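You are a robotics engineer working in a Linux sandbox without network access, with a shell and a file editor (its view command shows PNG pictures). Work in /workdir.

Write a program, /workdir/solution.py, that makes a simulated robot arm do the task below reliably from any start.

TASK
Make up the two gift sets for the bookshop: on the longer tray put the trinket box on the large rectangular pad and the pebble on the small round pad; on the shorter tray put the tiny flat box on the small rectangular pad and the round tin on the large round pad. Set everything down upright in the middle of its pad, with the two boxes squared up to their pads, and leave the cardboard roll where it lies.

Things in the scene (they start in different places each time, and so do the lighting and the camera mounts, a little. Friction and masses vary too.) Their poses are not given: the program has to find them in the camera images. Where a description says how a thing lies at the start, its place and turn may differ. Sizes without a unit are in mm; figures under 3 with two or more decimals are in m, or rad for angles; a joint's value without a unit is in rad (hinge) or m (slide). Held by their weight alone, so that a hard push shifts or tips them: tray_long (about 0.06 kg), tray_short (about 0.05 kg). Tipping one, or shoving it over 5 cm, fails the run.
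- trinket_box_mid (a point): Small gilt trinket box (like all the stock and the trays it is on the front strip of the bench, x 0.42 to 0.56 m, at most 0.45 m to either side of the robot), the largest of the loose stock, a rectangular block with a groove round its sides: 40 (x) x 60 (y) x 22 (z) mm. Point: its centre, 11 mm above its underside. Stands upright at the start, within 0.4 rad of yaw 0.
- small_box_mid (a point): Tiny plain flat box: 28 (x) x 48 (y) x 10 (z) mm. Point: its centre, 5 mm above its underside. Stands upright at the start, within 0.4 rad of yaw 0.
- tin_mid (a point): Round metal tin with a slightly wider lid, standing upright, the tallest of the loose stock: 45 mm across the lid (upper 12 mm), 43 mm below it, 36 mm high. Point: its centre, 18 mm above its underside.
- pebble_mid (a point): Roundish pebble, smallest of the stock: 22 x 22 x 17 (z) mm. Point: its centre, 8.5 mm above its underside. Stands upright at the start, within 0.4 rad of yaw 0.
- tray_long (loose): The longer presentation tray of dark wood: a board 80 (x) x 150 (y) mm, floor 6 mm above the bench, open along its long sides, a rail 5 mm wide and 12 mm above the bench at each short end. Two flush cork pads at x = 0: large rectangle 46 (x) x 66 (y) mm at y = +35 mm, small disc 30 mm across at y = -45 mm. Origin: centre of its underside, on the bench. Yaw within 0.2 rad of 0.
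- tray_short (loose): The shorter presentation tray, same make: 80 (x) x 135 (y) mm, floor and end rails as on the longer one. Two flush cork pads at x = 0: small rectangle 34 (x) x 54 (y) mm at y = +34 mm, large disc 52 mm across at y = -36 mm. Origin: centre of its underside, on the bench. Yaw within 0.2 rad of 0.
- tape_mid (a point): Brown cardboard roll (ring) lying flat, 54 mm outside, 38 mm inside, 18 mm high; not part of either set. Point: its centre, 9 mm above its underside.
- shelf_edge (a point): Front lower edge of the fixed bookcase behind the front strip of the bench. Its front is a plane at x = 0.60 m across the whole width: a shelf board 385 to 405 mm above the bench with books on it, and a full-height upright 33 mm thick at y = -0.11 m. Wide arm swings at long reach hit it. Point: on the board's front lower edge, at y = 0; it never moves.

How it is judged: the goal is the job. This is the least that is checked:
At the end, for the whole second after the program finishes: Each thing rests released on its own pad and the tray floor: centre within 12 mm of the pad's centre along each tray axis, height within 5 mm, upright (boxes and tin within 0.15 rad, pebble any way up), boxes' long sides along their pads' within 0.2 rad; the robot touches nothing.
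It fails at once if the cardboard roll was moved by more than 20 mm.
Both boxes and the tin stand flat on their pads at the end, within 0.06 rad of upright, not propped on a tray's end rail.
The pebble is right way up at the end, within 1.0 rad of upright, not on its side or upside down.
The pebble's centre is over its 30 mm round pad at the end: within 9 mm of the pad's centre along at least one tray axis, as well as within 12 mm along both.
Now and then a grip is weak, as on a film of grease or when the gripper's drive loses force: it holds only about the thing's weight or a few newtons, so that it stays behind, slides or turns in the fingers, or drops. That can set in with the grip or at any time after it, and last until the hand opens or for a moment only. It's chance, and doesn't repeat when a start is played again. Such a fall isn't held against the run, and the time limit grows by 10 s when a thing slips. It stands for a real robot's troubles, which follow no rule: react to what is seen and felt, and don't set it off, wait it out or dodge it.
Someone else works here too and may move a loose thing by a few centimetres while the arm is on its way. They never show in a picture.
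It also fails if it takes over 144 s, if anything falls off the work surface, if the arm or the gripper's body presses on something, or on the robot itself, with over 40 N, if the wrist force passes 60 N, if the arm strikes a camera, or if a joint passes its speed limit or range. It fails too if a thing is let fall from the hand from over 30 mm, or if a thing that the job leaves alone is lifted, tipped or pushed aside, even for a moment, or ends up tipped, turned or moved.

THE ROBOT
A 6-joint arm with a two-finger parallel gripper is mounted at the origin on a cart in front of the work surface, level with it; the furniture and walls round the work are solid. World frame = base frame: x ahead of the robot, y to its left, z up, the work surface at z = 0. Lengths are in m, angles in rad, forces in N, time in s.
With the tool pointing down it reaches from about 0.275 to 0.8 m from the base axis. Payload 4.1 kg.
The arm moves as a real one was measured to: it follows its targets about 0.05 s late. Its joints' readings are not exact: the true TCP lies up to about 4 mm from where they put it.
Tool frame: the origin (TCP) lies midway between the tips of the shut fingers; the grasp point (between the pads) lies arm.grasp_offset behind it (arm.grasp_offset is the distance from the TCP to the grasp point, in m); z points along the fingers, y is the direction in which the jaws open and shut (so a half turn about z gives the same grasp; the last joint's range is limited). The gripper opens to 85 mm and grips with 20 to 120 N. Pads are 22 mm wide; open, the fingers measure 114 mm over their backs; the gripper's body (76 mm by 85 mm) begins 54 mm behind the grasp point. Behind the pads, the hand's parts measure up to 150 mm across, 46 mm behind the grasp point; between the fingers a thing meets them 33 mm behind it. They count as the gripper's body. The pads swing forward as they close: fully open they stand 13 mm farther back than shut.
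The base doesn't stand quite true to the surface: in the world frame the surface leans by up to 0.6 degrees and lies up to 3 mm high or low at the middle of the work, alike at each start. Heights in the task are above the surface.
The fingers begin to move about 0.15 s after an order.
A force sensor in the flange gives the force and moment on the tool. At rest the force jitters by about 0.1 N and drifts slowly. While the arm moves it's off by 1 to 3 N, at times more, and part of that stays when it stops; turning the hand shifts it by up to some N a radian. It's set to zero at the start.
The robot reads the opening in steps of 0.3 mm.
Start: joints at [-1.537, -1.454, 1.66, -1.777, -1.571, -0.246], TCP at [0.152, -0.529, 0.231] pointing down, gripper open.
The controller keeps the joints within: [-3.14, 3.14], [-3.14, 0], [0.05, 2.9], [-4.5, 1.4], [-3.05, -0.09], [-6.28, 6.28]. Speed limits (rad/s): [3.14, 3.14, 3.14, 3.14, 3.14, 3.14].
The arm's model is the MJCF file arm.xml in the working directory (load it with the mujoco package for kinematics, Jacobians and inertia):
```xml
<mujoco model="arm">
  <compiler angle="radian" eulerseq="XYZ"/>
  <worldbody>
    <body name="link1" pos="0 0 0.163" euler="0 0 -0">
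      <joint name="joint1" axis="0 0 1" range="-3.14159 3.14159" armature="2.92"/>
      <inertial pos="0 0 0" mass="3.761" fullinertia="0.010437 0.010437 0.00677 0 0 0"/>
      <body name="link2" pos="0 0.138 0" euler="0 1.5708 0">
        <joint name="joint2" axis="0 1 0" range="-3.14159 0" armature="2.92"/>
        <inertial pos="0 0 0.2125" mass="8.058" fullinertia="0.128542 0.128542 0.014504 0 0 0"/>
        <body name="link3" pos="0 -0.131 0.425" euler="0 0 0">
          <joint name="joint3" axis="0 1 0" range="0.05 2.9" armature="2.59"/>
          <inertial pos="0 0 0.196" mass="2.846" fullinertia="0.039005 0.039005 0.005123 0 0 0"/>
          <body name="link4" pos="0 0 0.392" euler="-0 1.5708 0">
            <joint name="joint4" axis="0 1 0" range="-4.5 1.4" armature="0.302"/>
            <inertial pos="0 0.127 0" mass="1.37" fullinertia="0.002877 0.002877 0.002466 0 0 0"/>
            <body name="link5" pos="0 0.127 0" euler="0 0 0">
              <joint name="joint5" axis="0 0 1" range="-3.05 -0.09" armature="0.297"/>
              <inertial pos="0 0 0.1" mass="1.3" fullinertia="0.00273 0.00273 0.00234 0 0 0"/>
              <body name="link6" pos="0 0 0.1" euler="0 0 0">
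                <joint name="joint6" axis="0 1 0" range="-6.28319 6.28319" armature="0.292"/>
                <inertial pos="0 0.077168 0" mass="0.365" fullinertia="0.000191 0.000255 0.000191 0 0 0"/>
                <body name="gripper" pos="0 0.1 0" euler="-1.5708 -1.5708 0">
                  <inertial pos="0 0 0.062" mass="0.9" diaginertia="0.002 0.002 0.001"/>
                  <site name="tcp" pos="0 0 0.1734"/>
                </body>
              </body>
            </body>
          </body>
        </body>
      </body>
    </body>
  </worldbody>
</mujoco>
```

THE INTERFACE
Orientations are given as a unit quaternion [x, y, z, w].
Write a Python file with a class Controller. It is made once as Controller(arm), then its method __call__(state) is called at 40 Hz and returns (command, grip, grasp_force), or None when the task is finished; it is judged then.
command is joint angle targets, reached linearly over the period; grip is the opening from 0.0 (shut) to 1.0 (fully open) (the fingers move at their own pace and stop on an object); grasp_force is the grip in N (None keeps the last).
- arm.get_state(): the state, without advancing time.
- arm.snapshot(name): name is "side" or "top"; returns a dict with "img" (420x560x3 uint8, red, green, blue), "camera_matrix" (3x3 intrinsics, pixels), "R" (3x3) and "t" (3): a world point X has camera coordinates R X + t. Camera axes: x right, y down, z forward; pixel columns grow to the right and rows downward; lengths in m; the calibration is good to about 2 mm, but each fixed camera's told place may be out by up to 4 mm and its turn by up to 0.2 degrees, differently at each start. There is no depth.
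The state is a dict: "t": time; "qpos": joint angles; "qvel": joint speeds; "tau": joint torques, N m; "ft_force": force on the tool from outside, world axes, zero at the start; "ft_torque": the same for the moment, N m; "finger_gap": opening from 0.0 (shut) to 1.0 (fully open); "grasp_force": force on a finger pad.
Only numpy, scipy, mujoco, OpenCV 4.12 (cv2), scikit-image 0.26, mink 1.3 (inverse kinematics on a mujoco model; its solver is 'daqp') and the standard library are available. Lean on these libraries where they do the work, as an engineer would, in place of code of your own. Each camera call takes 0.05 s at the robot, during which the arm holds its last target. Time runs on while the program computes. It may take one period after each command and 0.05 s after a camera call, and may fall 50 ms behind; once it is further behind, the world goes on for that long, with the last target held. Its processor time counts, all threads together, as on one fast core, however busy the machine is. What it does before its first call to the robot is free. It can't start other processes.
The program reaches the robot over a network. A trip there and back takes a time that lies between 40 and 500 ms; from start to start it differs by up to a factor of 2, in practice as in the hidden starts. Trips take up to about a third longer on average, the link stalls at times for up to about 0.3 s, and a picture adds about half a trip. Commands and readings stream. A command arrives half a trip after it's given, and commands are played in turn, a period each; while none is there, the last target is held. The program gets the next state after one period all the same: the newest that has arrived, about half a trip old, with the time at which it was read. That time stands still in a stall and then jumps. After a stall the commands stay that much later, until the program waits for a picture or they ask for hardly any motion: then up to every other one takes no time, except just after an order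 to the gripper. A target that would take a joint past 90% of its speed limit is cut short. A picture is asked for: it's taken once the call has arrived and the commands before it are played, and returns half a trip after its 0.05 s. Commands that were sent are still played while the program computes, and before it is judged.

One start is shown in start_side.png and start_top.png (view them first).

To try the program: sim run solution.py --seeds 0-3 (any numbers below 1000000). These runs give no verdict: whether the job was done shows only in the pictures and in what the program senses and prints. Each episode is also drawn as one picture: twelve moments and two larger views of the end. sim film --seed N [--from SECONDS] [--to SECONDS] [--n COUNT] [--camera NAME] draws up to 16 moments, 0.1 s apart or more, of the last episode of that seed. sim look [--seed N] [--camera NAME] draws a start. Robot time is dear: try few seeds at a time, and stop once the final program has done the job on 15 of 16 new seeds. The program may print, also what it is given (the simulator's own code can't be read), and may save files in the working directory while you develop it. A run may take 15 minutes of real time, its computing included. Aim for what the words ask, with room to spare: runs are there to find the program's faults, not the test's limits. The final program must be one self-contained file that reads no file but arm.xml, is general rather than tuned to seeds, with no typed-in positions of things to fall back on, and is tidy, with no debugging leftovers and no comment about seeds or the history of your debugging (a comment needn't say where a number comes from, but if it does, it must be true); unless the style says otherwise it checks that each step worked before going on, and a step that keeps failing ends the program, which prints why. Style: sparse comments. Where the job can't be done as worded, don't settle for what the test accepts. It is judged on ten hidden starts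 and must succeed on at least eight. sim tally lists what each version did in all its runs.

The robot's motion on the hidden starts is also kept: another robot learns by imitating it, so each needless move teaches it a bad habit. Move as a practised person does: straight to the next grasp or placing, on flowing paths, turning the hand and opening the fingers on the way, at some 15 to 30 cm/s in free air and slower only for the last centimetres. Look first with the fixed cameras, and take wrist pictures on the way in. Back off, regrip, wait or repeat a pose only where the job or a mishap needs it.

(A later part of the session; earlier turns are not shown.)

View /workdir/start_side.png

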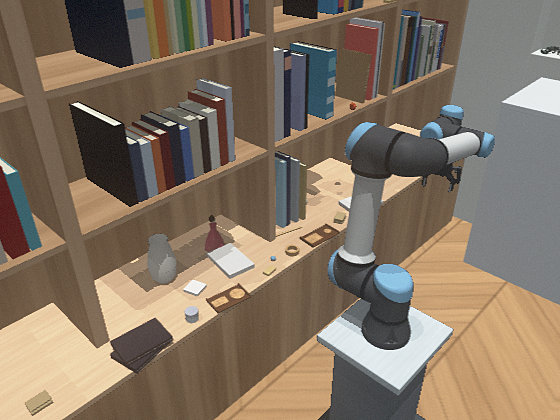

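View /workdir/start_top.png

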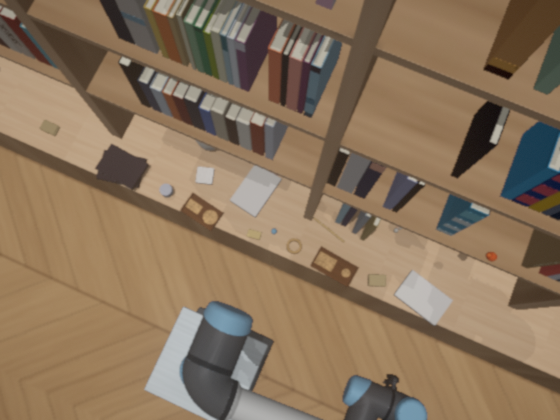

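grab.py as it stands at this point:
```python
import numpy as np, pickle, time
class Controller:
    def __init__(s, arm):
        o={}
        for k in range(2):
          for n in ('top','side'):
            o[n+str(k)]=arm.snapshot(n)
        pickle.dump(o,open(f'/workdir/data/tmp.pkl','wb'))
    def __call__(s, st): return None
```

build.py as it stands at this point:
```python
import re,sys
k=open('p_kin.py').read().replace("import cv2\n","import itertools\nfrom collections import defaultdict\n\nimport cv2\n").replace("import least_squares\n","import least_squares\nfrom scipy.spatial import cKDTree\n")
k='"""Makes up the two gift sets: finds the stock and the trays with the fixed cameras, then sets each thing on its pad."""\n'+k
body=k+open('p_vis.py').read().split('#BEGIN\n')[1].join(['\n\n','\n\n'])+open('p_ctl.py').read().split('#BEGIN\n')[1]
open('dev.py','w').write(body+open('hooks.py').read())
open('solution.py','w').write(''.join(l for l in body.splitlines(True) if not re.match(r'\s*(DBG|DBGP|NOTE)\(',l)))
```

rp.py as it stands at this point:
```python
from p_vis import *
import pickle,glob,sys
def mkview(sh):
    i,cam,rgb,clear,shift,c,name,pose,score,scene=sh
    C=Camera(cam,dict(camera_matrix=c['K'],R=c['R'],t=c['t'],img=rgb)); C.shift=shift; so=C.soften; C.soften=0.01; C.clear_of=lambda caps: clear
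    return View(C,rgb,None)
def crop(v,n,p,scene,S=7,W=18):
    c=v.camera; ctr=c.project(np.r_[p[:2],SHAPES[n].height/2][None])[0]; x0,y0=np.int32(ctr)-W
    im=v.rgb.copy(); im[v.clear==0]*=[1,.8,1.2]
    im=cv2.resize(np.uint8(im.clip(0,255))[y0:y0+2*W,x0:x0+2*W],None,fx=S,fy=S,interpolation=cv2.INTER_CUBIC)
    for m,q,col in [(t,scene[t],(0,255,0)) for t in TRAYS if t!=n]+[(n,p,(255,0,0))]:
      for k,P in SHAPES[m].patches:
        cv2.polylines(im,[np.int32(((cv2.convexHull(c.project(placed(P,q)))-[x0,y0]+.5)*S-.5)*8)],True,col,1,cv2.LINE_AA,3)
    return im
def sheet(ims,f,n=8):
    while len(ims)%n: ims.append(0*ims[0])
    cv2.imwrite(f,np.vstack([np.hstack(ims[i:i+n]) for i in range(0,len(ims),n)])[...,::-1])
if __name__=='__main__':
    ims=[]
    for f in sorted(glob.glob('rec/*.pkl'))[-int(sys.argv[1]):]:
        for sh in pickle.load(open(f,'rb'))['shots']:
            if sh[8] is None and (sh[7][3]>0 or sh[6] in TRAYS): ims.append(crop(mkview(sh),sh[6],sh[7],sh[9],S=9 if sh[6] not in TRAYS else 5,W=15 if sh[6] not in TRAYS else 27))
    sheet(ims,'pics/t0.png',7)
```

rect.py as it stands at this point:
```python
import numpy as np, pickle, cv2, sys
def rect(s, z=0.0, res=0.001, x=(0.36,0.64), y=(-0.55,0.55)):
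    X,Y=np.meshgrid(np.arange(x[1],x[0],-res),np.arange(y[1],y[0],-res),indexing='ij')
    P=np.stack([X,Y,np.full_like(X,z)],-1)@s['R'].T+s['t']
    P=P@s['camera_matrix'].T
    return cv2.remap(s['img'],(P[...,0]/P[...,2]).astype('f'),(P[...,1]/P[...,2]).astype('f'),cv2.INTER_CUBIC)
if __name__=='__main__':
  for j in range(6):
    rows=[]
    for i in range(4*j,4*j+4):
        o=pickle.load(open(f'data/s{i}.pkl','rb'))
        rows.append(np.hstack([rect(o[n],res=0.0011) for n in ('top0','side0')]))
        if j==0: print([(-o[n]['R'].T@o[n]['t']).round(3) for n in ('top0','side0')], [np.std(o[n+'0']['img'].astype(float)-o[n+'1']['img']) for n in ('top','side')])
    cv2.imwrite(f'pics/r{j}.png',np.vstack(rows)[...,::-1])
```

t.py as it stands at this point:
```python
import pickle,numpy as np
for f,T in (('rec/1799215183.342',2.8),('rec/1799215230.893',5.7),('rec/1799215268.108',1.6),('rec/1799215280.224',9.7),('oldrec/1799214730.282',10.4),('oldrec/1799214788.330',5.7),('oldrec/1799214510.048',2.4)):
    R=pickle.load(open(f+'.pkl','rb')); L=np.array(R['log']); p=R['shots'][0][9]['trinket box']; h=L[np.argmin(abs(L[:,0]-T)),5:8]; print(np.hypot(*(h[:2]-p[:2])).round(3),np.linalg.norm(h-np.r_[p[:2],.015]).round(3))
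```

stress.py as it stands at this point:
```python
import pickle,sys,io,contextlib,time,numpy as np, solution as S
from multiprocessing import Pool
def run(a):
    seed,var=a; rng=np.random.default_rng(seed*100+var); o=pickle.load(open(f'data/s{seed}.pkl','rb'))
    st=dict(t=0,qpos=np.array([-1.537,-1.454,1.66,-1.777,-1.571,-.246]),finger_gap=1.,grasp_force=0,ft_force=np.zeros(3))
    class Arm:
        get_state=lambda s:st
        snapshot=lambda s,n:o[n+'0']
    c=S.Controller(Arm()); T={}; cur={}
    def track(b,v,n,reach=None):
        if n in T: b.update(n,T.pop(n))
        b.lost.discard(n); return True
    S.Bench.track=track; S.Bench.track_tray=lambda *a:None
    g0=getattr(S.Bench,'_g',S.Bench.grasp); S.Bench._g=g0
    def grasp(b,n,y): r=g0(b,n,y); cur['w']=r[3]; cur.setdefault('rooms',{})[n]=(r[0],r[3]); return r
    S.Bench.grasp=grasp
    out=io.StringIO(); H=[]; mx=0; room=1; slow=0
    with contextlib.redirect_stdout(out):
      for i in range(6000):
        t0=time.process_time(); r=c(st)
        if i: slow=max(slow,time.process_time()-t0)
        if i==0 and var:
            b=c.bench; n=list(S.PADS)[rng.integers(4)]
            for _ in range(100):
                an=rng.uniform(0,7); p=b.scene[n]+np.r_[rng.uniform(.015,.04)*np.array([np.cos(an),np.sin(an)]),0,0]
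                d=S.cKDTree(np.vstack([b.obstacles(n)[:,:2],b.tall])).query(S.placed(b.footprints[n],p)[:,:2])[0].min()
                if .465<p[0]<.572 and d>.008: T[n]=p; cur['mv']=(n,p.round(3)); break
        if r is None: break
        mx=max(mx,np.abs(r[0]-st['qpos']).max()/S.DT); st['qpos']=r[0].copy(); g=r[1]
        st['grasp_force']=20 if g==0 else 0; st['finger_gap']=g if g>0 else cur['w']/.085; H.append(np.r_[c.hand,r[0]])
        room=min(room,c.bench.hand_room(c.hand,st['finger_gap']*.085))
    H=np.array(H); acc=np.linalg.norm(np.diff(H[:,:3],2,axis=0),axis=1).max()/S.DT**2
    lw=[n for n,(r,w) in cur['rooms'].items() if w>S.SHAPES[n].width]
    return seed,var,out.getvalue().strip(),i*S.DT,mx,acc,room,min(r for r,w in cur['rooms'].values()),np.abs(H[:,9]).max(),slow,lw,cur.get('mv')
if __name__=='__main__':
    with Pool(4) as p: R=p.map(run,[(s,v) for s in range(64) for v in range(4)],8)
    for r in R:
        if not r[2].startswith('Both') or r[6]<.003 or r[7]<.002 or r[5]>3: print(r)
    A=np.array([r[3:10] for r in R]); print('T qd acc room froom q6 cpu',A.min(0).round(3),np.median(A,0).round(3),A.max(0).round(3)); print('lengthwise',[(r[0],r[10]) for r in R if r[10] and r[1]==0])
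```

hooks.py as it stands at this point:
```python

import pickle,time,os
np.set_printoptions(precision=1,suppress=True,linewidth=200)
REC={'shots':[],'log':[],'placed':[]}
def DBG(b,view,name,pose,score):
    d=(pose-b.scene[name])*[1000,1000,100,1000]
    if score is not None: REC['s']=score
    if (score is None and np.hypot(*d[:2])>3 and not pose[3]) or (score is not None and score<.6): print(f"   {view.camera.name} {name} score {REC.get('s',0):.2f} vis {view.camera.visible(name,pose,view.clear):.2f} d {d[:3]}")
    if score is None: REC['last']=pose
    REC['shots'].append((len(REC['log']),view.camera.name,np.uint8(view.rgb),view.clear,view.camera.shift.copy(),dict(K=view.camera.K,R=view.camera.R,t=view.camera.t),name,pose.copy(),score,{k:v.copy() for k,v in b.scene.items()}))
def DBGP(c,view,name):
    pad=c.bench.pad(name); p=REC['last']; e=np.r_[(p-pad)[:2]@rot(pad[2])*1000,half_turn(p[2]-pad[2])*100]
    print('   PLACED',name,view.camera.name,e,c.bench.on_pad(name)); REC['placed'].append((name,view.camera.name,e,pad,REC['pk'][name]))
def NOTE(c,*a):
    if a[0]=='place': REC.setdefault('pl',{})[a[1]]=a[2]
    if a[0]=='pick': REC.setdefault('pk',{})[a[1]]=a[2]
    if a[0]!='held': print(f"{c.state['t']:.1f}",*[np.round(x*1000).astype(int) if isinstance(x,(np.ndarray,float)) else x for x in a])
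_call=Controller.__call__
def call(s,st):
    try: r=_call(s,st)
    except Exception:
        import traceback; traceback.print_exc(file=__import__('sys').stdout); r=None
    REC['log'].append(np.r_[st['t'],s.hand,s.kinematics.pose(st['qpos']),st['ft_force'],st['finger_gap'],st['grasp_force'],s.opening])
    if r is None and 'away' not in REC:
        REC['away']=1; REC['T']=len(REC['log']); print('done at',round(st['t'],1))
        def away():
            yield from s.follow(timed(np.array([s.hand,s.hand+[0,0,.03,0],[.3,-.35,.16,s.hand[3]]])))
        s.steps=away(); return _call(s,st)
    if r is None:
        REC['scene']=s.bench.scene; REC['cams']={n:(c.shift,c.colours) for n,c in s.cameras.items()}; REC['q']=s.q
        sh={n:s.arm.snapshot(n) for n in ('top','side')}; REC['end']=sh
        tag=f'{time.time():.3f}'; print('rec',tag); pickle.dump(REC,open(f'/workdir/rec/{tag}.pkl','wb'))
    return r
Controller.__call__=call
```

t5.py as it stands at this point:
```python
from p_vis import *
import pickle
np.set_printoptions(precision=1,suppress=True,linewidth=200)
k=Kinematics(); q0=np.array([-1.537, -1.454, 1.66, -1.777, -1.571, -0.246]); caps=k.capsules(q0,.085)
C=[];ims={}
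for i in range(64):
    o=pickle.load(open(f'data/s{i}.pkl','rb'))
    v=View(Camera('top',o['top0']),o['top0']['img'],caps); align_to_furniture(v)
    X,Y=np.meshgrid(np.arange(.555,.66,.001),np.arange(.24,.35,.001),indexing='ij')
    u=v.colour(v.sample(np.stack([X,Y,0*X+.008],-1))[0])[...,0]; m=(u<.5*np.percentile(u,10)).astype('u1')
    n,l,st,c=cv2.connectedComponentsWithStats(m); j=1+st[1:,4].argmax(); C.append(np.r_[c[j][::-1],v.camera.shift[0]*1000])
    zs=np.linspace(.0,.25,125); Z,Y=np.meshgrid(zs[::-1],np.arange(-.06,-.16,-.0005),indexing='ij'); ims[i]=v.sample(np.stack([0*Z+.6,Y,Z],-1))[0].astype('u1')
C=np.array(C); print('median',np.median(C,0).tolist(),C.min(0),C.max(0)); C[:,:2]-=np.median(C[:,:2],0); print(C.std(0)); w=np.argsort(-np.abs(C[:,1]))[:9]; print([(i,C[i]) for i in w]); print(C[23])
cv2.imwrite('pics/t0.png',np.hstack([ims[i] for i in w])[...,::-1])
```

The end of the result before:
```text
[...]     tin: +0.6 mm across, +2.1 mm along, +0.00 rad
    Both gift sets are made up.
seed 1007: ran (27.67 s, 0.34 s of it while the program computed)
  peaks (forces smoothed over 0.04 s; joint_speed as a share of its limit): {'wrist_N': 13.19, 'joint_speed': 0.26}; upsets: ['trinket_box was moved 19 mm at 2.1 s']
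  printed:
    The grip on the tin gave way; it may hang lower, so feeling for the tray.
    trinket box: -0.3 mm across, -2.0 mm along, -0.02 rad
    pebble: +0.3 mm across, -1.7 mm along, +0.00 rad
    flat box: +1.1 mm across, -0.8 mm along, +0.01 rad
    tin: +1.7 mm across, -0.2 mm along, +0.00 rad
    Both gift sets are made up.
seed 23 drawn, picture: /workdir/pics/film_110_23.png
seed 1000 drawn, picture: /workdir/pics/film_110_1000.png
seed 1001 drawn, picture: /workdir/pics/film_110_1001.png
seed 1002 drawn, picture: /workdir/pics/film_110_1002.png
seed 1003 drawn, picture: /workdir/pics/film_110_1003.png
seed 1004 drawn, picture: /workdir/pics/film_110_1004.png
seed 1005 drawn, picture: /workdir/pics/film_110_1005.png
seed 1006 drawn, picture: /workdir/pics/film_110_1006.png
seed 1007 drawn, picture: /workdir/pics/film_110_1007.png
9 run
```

```bash
cd /workdir; sim run solution.py --seeds 1008-1015 | grep -v drawn; cat > sheet.py <<'E'
import cv2,glob,numpy as np
for j in range(2):
    rows=[]
    for s in range(1000+8*j,1008+8*j):
        im=cv2.imread(sorted(glob.glob(f'pics/film_*_{s}.png'))[-1]); b=im[675:]
        a=cv2.resize(b[130:340,150:450],None,fx=1.7,fy=1.7,interpolation=cv2.INTER_CUBIC); c=cv2.resize(b[200:360,780:1020],(535,357),interpolation=cv2.INTER_CUBIC)
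        r=np.hstack([a,c]); cv2.putText(r,str(s),(4,20),0,.7,(0,255,255),2); rows.append(r)
    cv2.imwrite(f'pics/fin{j}.png',np.vstack([np.hstack(rows[i:i+2]) for i in range(0,8,2)]))
E
python sheet.py; sed -i "s/not r\[2\].startswith('Both')/'Both' not in r[2]/; s/or r\[6\]<.003 or r\[7\]<.002 or r\[5\]>3//" stress.py; OMP_NUM_THREADS=1 OPENBLAS_NUM_THREADS=1 python stress.py | cut -c1-200; sim tally solution.py
```

View /workdir/pics/fin0.png

View /workdir/pics/fin1.png

```text
seed 1008: ran (24.97 s, 0.36 s of it while the program computed)
  peaks (forces smoothed over 0.04 s; joint_speed as a share of its limit): {'wrist_N': 3.65, 'joint_speed': 0.41}; upsets: ['trinket_box was moved 19 mm at 1.7 s']
  printed:
    trinket box: -0.9 mm across, -0.7 mm along, +0.03 rad
    pebble: -0.7 mm across, -0.4 mm along, +0.00 rad
    flat box: -0.2 mm across, -1.9 mm along, +0.10 rad
    tin: +0.7 mm across, -0.4 mm along, +0.00 rad
    Both gift sets are made up.
seed 1009: ran (27.87 s, 0.45 s of it while the program computed)
  peaks (forces smoothed over 0.04 s; joint_speed as a share of its limit): {'wrist_N': 3.86, 'joint_speed': 0.35}; upsets: ['trinket_box was moved 32 mm at 2.8 s']
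  printed:
    trinket box: -0.6 mm across, -0.6 mm along, -0.03 rad
    pebble: -0.6 mm across, +0.3 mm along, +0.00 rad
    flat box: +0.0 mm across, +0.6 mm along, +0.01 rad
    tin: +0.8 mm across, -0.2 mm along, +0.00 rad
    Both gift sets are made up.
seed 1010: ran (28.76 s, 0.42 s of it while the program computed)
  peaks (forces smoothed over 0.04 s; joint_speed as a share of its limit): {'wrist_N': 3.0, 'joint_speed': 0.43}
  printed:
    The grip on the pebble gave way; it may hang lower, so feeling for the tray.
    trinket box: -0.7 mm across, -1.5 mm along, +0.03 rad
    pebble: -0.7 mm across, +0.2 mm along, +0.00 rad
    flat box: -0.7 mm across, -0.7 mm along, +0.01 rad
    tin: +0.3 mm across, -0.7 mm along, +0.00 rad
    Both gift sets are made up.
seed 1011: ran (26.84 s, 0.35 s of it while the program computed)
  peaks (forces smoothed over 0.04 s; joint_speed as a share of its limit): {'wrist_N': 3.83, 'joint_speed': 0.44}; upsets: ['trinket_box was moved 32 mm at 2.8 s']
  printed:
    trinket box: +1.4 mm across, -2.9 mm along, -0.01 rad
    pebble: +1.2 mm across, -0.9 mm along, +0.00 rad
    flat box: +0.8 mm across, +0.2 mm along, +0.01 rad
    tin: +2.0 mm across, +1.7 mm along, +0.00 rad
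    Both gift sets are made up.
seed 1012: ran (27.93 s, 0.42 s of it while the program computed)
  peaks (forces smoothed over 0.04 s; joint_speed as a share of its limit): {'wrist_N': 3.46, 'joint_speed': 0.3}
  printed:
    trinket box: +0.1 mm across, +1.7 mm along, +0.00 rad
    pebble: -0.3 mm across, +1.1 mm along, +0.00 rad
    flat box: +1.0 mm across, +0.9 mm along, -0.02 rad
    tin: +1.8 mm across, +1.6 mm along, +0.00 rad
    Both gift sets are made up.
seed 1013: ran (14.42 s, 0.34 s of it while the program computed)
  peaks (forces smoothed over 0.04 s; joint_speed as a share of its limit): {'wrist_N': 38.05, 'joint_speed': 0.37}; upsets: ['trinket_box was moved 30 mm at 5.3 s']
  printed:
    The tin touched down early; moving it away from the rail.
    Stopped: no way past the bookcase
seed 1014: ran (26.07 s, 0.47 s of it while the program computed)
  peaks (forces smoothed over 0.04 s; joint_speed as a share of its limit): {'wrist_N': 3.32, 'joint_speed': 0.26}
  printed:
    trinket box: -0.2 mm across, -1.8 mm along, +0.03 rad
    pebble: -0.3 mm across, -1.5 mm along, +0.00 rad
    flat box: -0.4 mm across, -1.0 mm along, +0.00 rad
    tin: +1.5 mm across, -0.3 mm along, +0.00 rad
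    Both gift sets are made up.
seed 1015: stopped at 4.22 s: the force at the wrist passed 60 N (4.22 s, 0.31 s of it while the program computed)
  peaks (forces smoothed over 0.04 s; joint_speed as a share of its limit): {'wrist_N': 61.73, 'joint_speed': 0.27}; upsets: ['trinket_box was moved 29 mm at 2.5 s']
8 run
(9, 2, 'Stopped: no room for the fingers round the flat box', 11.9, np.float64(1.4779153769526832), np.float64(2.2813043233516717), 0.015, np.float64(-0.010941648950192721), np.float64(1.9123544574162
T qd acc room froom q6 cpu [ 1.190e+01  6.190e-01  1.592e+00  1.000e-03 -1.100e-02  1.677e+00
  6.000e-03] [1.9513e+01 1.1370e+00 2.2950e+00 1.5000e-02 7.0000e-03 2.0230e+00
 9.0000e-03] [2.385e+01 1.838e+00 2.811e+00 1.500e-02 7.000e-03 3.621e+00 3.400e-02]
lengthwise [(9, ['flat box']), (12, ['trinket box']), (23, ['flat box']), (39, ['trinket box']), (50, ['trinket box'])]
version 1, grab.py: 2 runs, on seeds 0-1; peak wrist force 0 N, highest fall 0 mm, largest shift of a thing to be left alone 0 mm
version 2, grab.py: 64 runs, on seeds 0-63; peak wrist force 0 N, highest fall 0 mm, largest shift of a thing to be left alone 0 mm
version 3, touch.py: 5 runs, on seeds 0-4; peak wrist force 59 N, highest fall 0 mm, largest shift of a thing to be left alone 0 mm
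version 4, dev.py: 2 runs, on seeds 0,2; peak wrist force 5 N, highest fall 0 mm, largest shift of a thing to be left alone 0 mm
version 5, dev.py: 8 runs, on seeds 3-10; peak wrist force 52 N, highest fall 510 mm, largest shift of a thing to be left alone 0 mm
version 6, dev.py: 12 runs, on seeds 4-5,8,11-19; peak wrist force 17 N, highest fall 0 mm, largest shift of a thing to be left alone 0 mm
version 7, dev.py: 8 runs, on seeds 3,6,9-10,23,44,50,63; peak wrist force 61 N, highest fall 0 mm, largest shift of a thing to be left alone 0 mm
version 8, solution.py as it stands: 17 runs, on seeds 23,1000-1015; peak wrist force 62 N, highest fall 0 mm, largest shift of a thing to be left alone 0 mm
```

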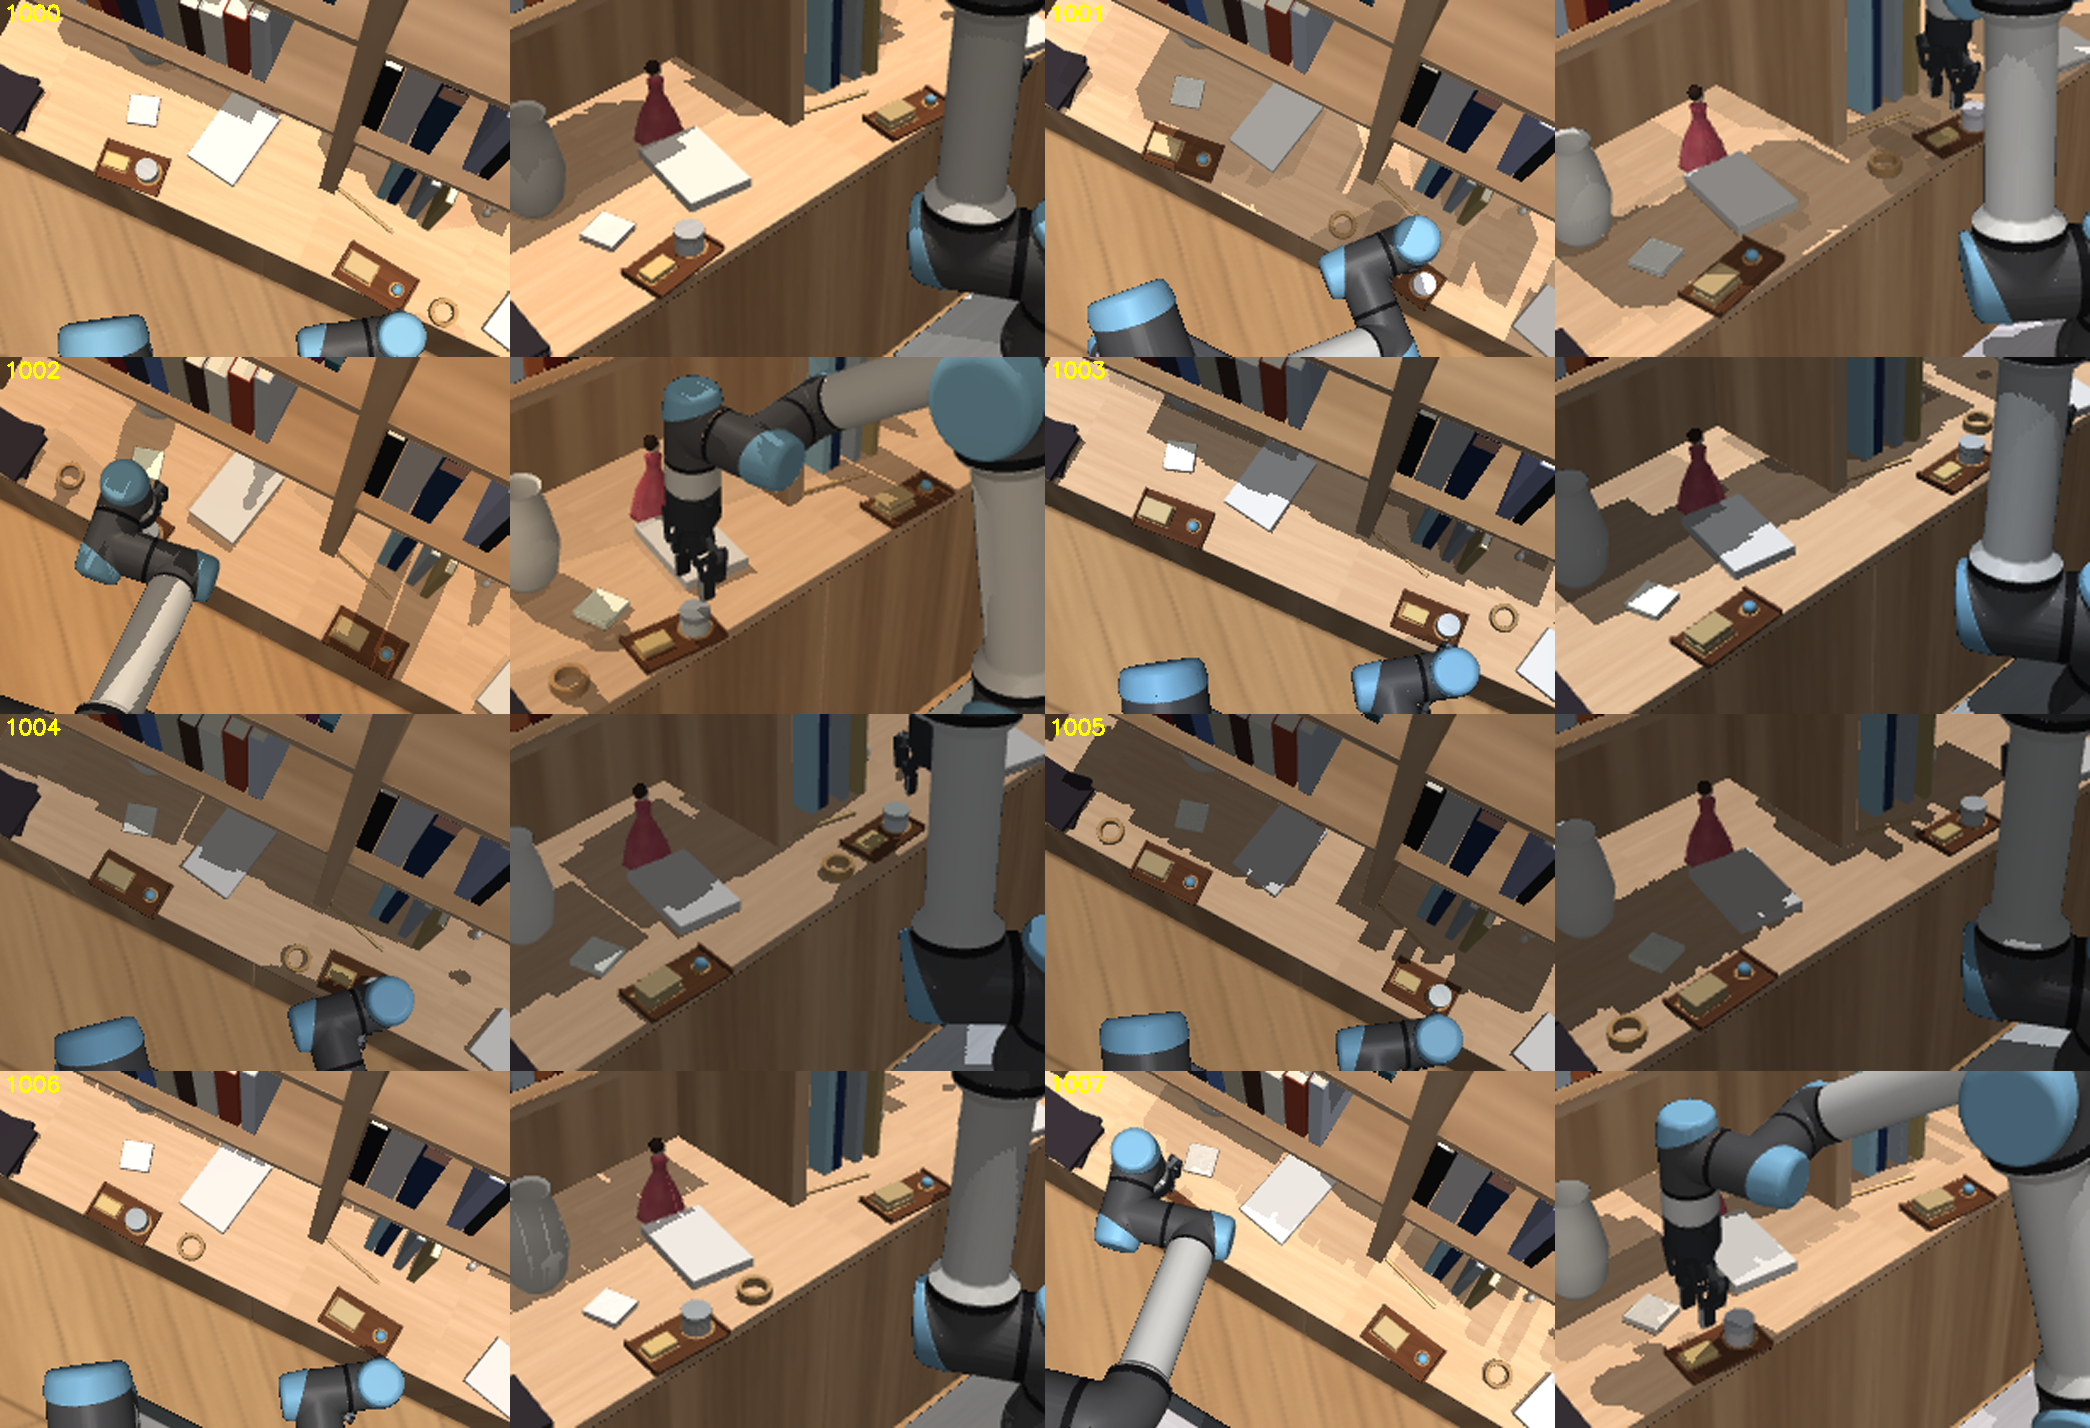

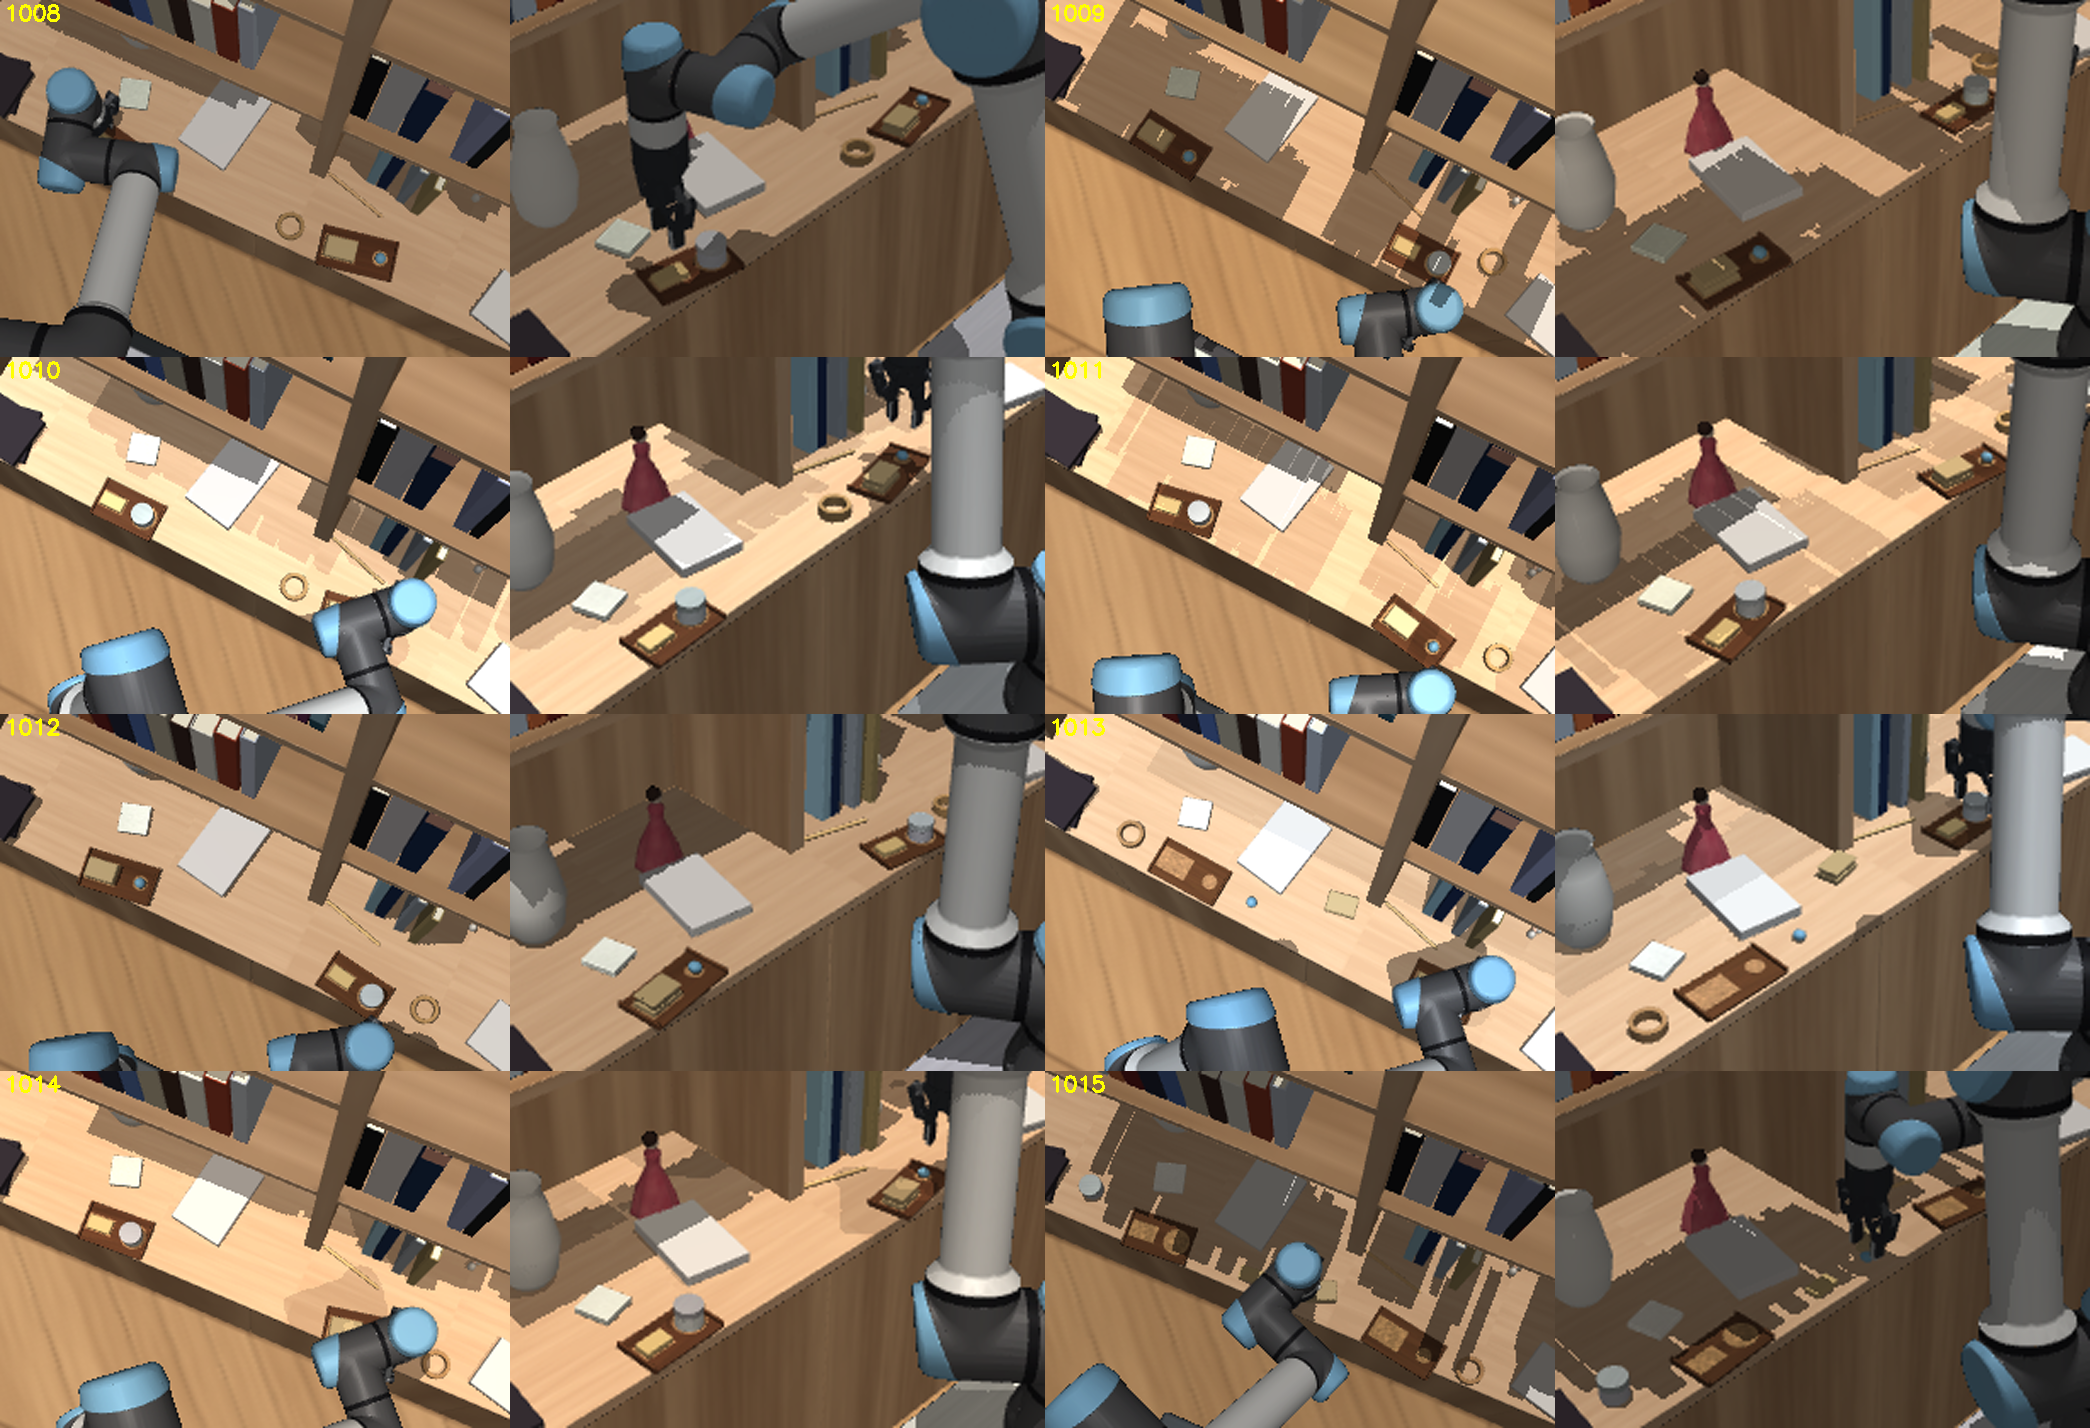

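```bash
cd /workdir; for s in 1013 1015; do sim run grab.py --seeds $s >/dev/null; mv data/tmp.pkl data/s$s.pkl; done
python - <<'E'
s=open('hooks.py').read()
s=s.replace("def NOTE(c,*a):\n","def NOTE(c,*a):\n    if a[0]=='pick' and len(REC['shots'])<6: pickle.dump(REC,open(f'/workdir/data/part{a[1][:3]}.pkl','wb'))\n")
open('hooks.py','w').write(s)
E
python build.py; mv rec/* oldrec/; sim run dev.py --seeds 1013,1015 | grep -v drawn
cat > t.py <<'E'
from rp import *
from rect import rect
np.set_printoptions(precision=3,suppress=True)
R=pickle.load(open('data/partpeb.pkl','rb')); sh=R['shots'][0]; v=mkview(sh); sc=sh[9]; print(sc); print([(s[1],s[6],s[7],s[8]) for s in R['shots']])
print(v.shows('trinket box',sc['trinket box']))
a=crop(v,'trinket box',sc['trinket box'],sc,S=8,W=35)
b=rect(pickle.load(open('data/s1015.pkl','rb'))['top0'],res=.0005,x=(.36,.64),y=(-.2,.1))[:560]
c=rect(pickle.load(open('data/s1013.pkl','rb'))['top0'],res=.0005,x=(.36,.64),y=(-.2,.1))[:560]
cv2.imwrite('pics/t0.png',np.hstack([a,b,c])[...,::-1])
E
python t.py
```

View /workdir/pics/t0.png

```text
seed 1013: ran (15.03 s, 0.34 s of it while the program computed)
  peaks (forces smoothed over 0.04 s; joint_speed as a share of its limit): {'wrist_N': 3.77, 'joint_speed': 0.37}; upsets: ['trinket_box was moved 30 mm at 5.3 s']
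  printed:
    2.6 pick flat box [ 540 -434    2  486] 52 top [ 450 -464   65  486] 7
    5.6 place flat box [ 510 -272    9   25] side [ 510 -272   32   25] False
       side trinket box score 0.82 vis 1.00 d [29.2  7.3  4.6]
    8.0 pick tin [ 490 -132   11   25] 68 side [ 490 -132   74   25] 7
       PLACED flat box top [ 0.3 -2.  -3.8] True
    10.7 place tin [ 512 -339   18   25] side [ 512 -339   41   25] False
    Stopped: no way past the bookcase
    done at 11.7
    rec 1799216064.528
seed 1015: stopped at 4.20 s: the force at the wrist passed 60 N (4.2 s, 0.29 s of it while the program computed)
  peaks (forces smoothed over 0.04 s; joint_speed as a share of its limit): {'wrist_N': 61.73, 'joint_speed': 0.27}; upsets: ['trinket_box was moved 29 mm at 2.5 s']
  printed:
    3.5 pick pebble [ 482  -40    3 -159] 46 side [ 482  -40   66 -159] 7
2 run
{'long tray': array([ 0.475, -0.265, -0.159,  0.   ]), 'short tray': array([0.482, 0.26 , 0.08 , 0.   ]), 'tin': array([0.519, 0.424, 0.   , 0.   ]), 'pebble': array([ 0.482, -0.04 ,  0.   ,  0.   ]), 'flat box': array([0.483, 0.058, 0.063, 0.   ]), 'trinket box': array([ 0.528, -0.097,  0.432,  0.   ]), 'roll': array([ 0.477, -0.4  ,  0.   ,  0.   ])}
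[('side', 'pebble', array([ 0.483, -0.04 ,  0.   ,  0.   ]), 0.8118543028831482), ('side', 'pebble', array([ 0.482, -0.039,  0.   ,  0.   ]), None), ('side', 'flat box', array([0.485, 0.058, 0.063, 0.   ]), 0.8436939120292664), ('side', 'flat box', array([0.483, 0.058, 0.094, 0.   ]), None)]
0.3925619834710744
```

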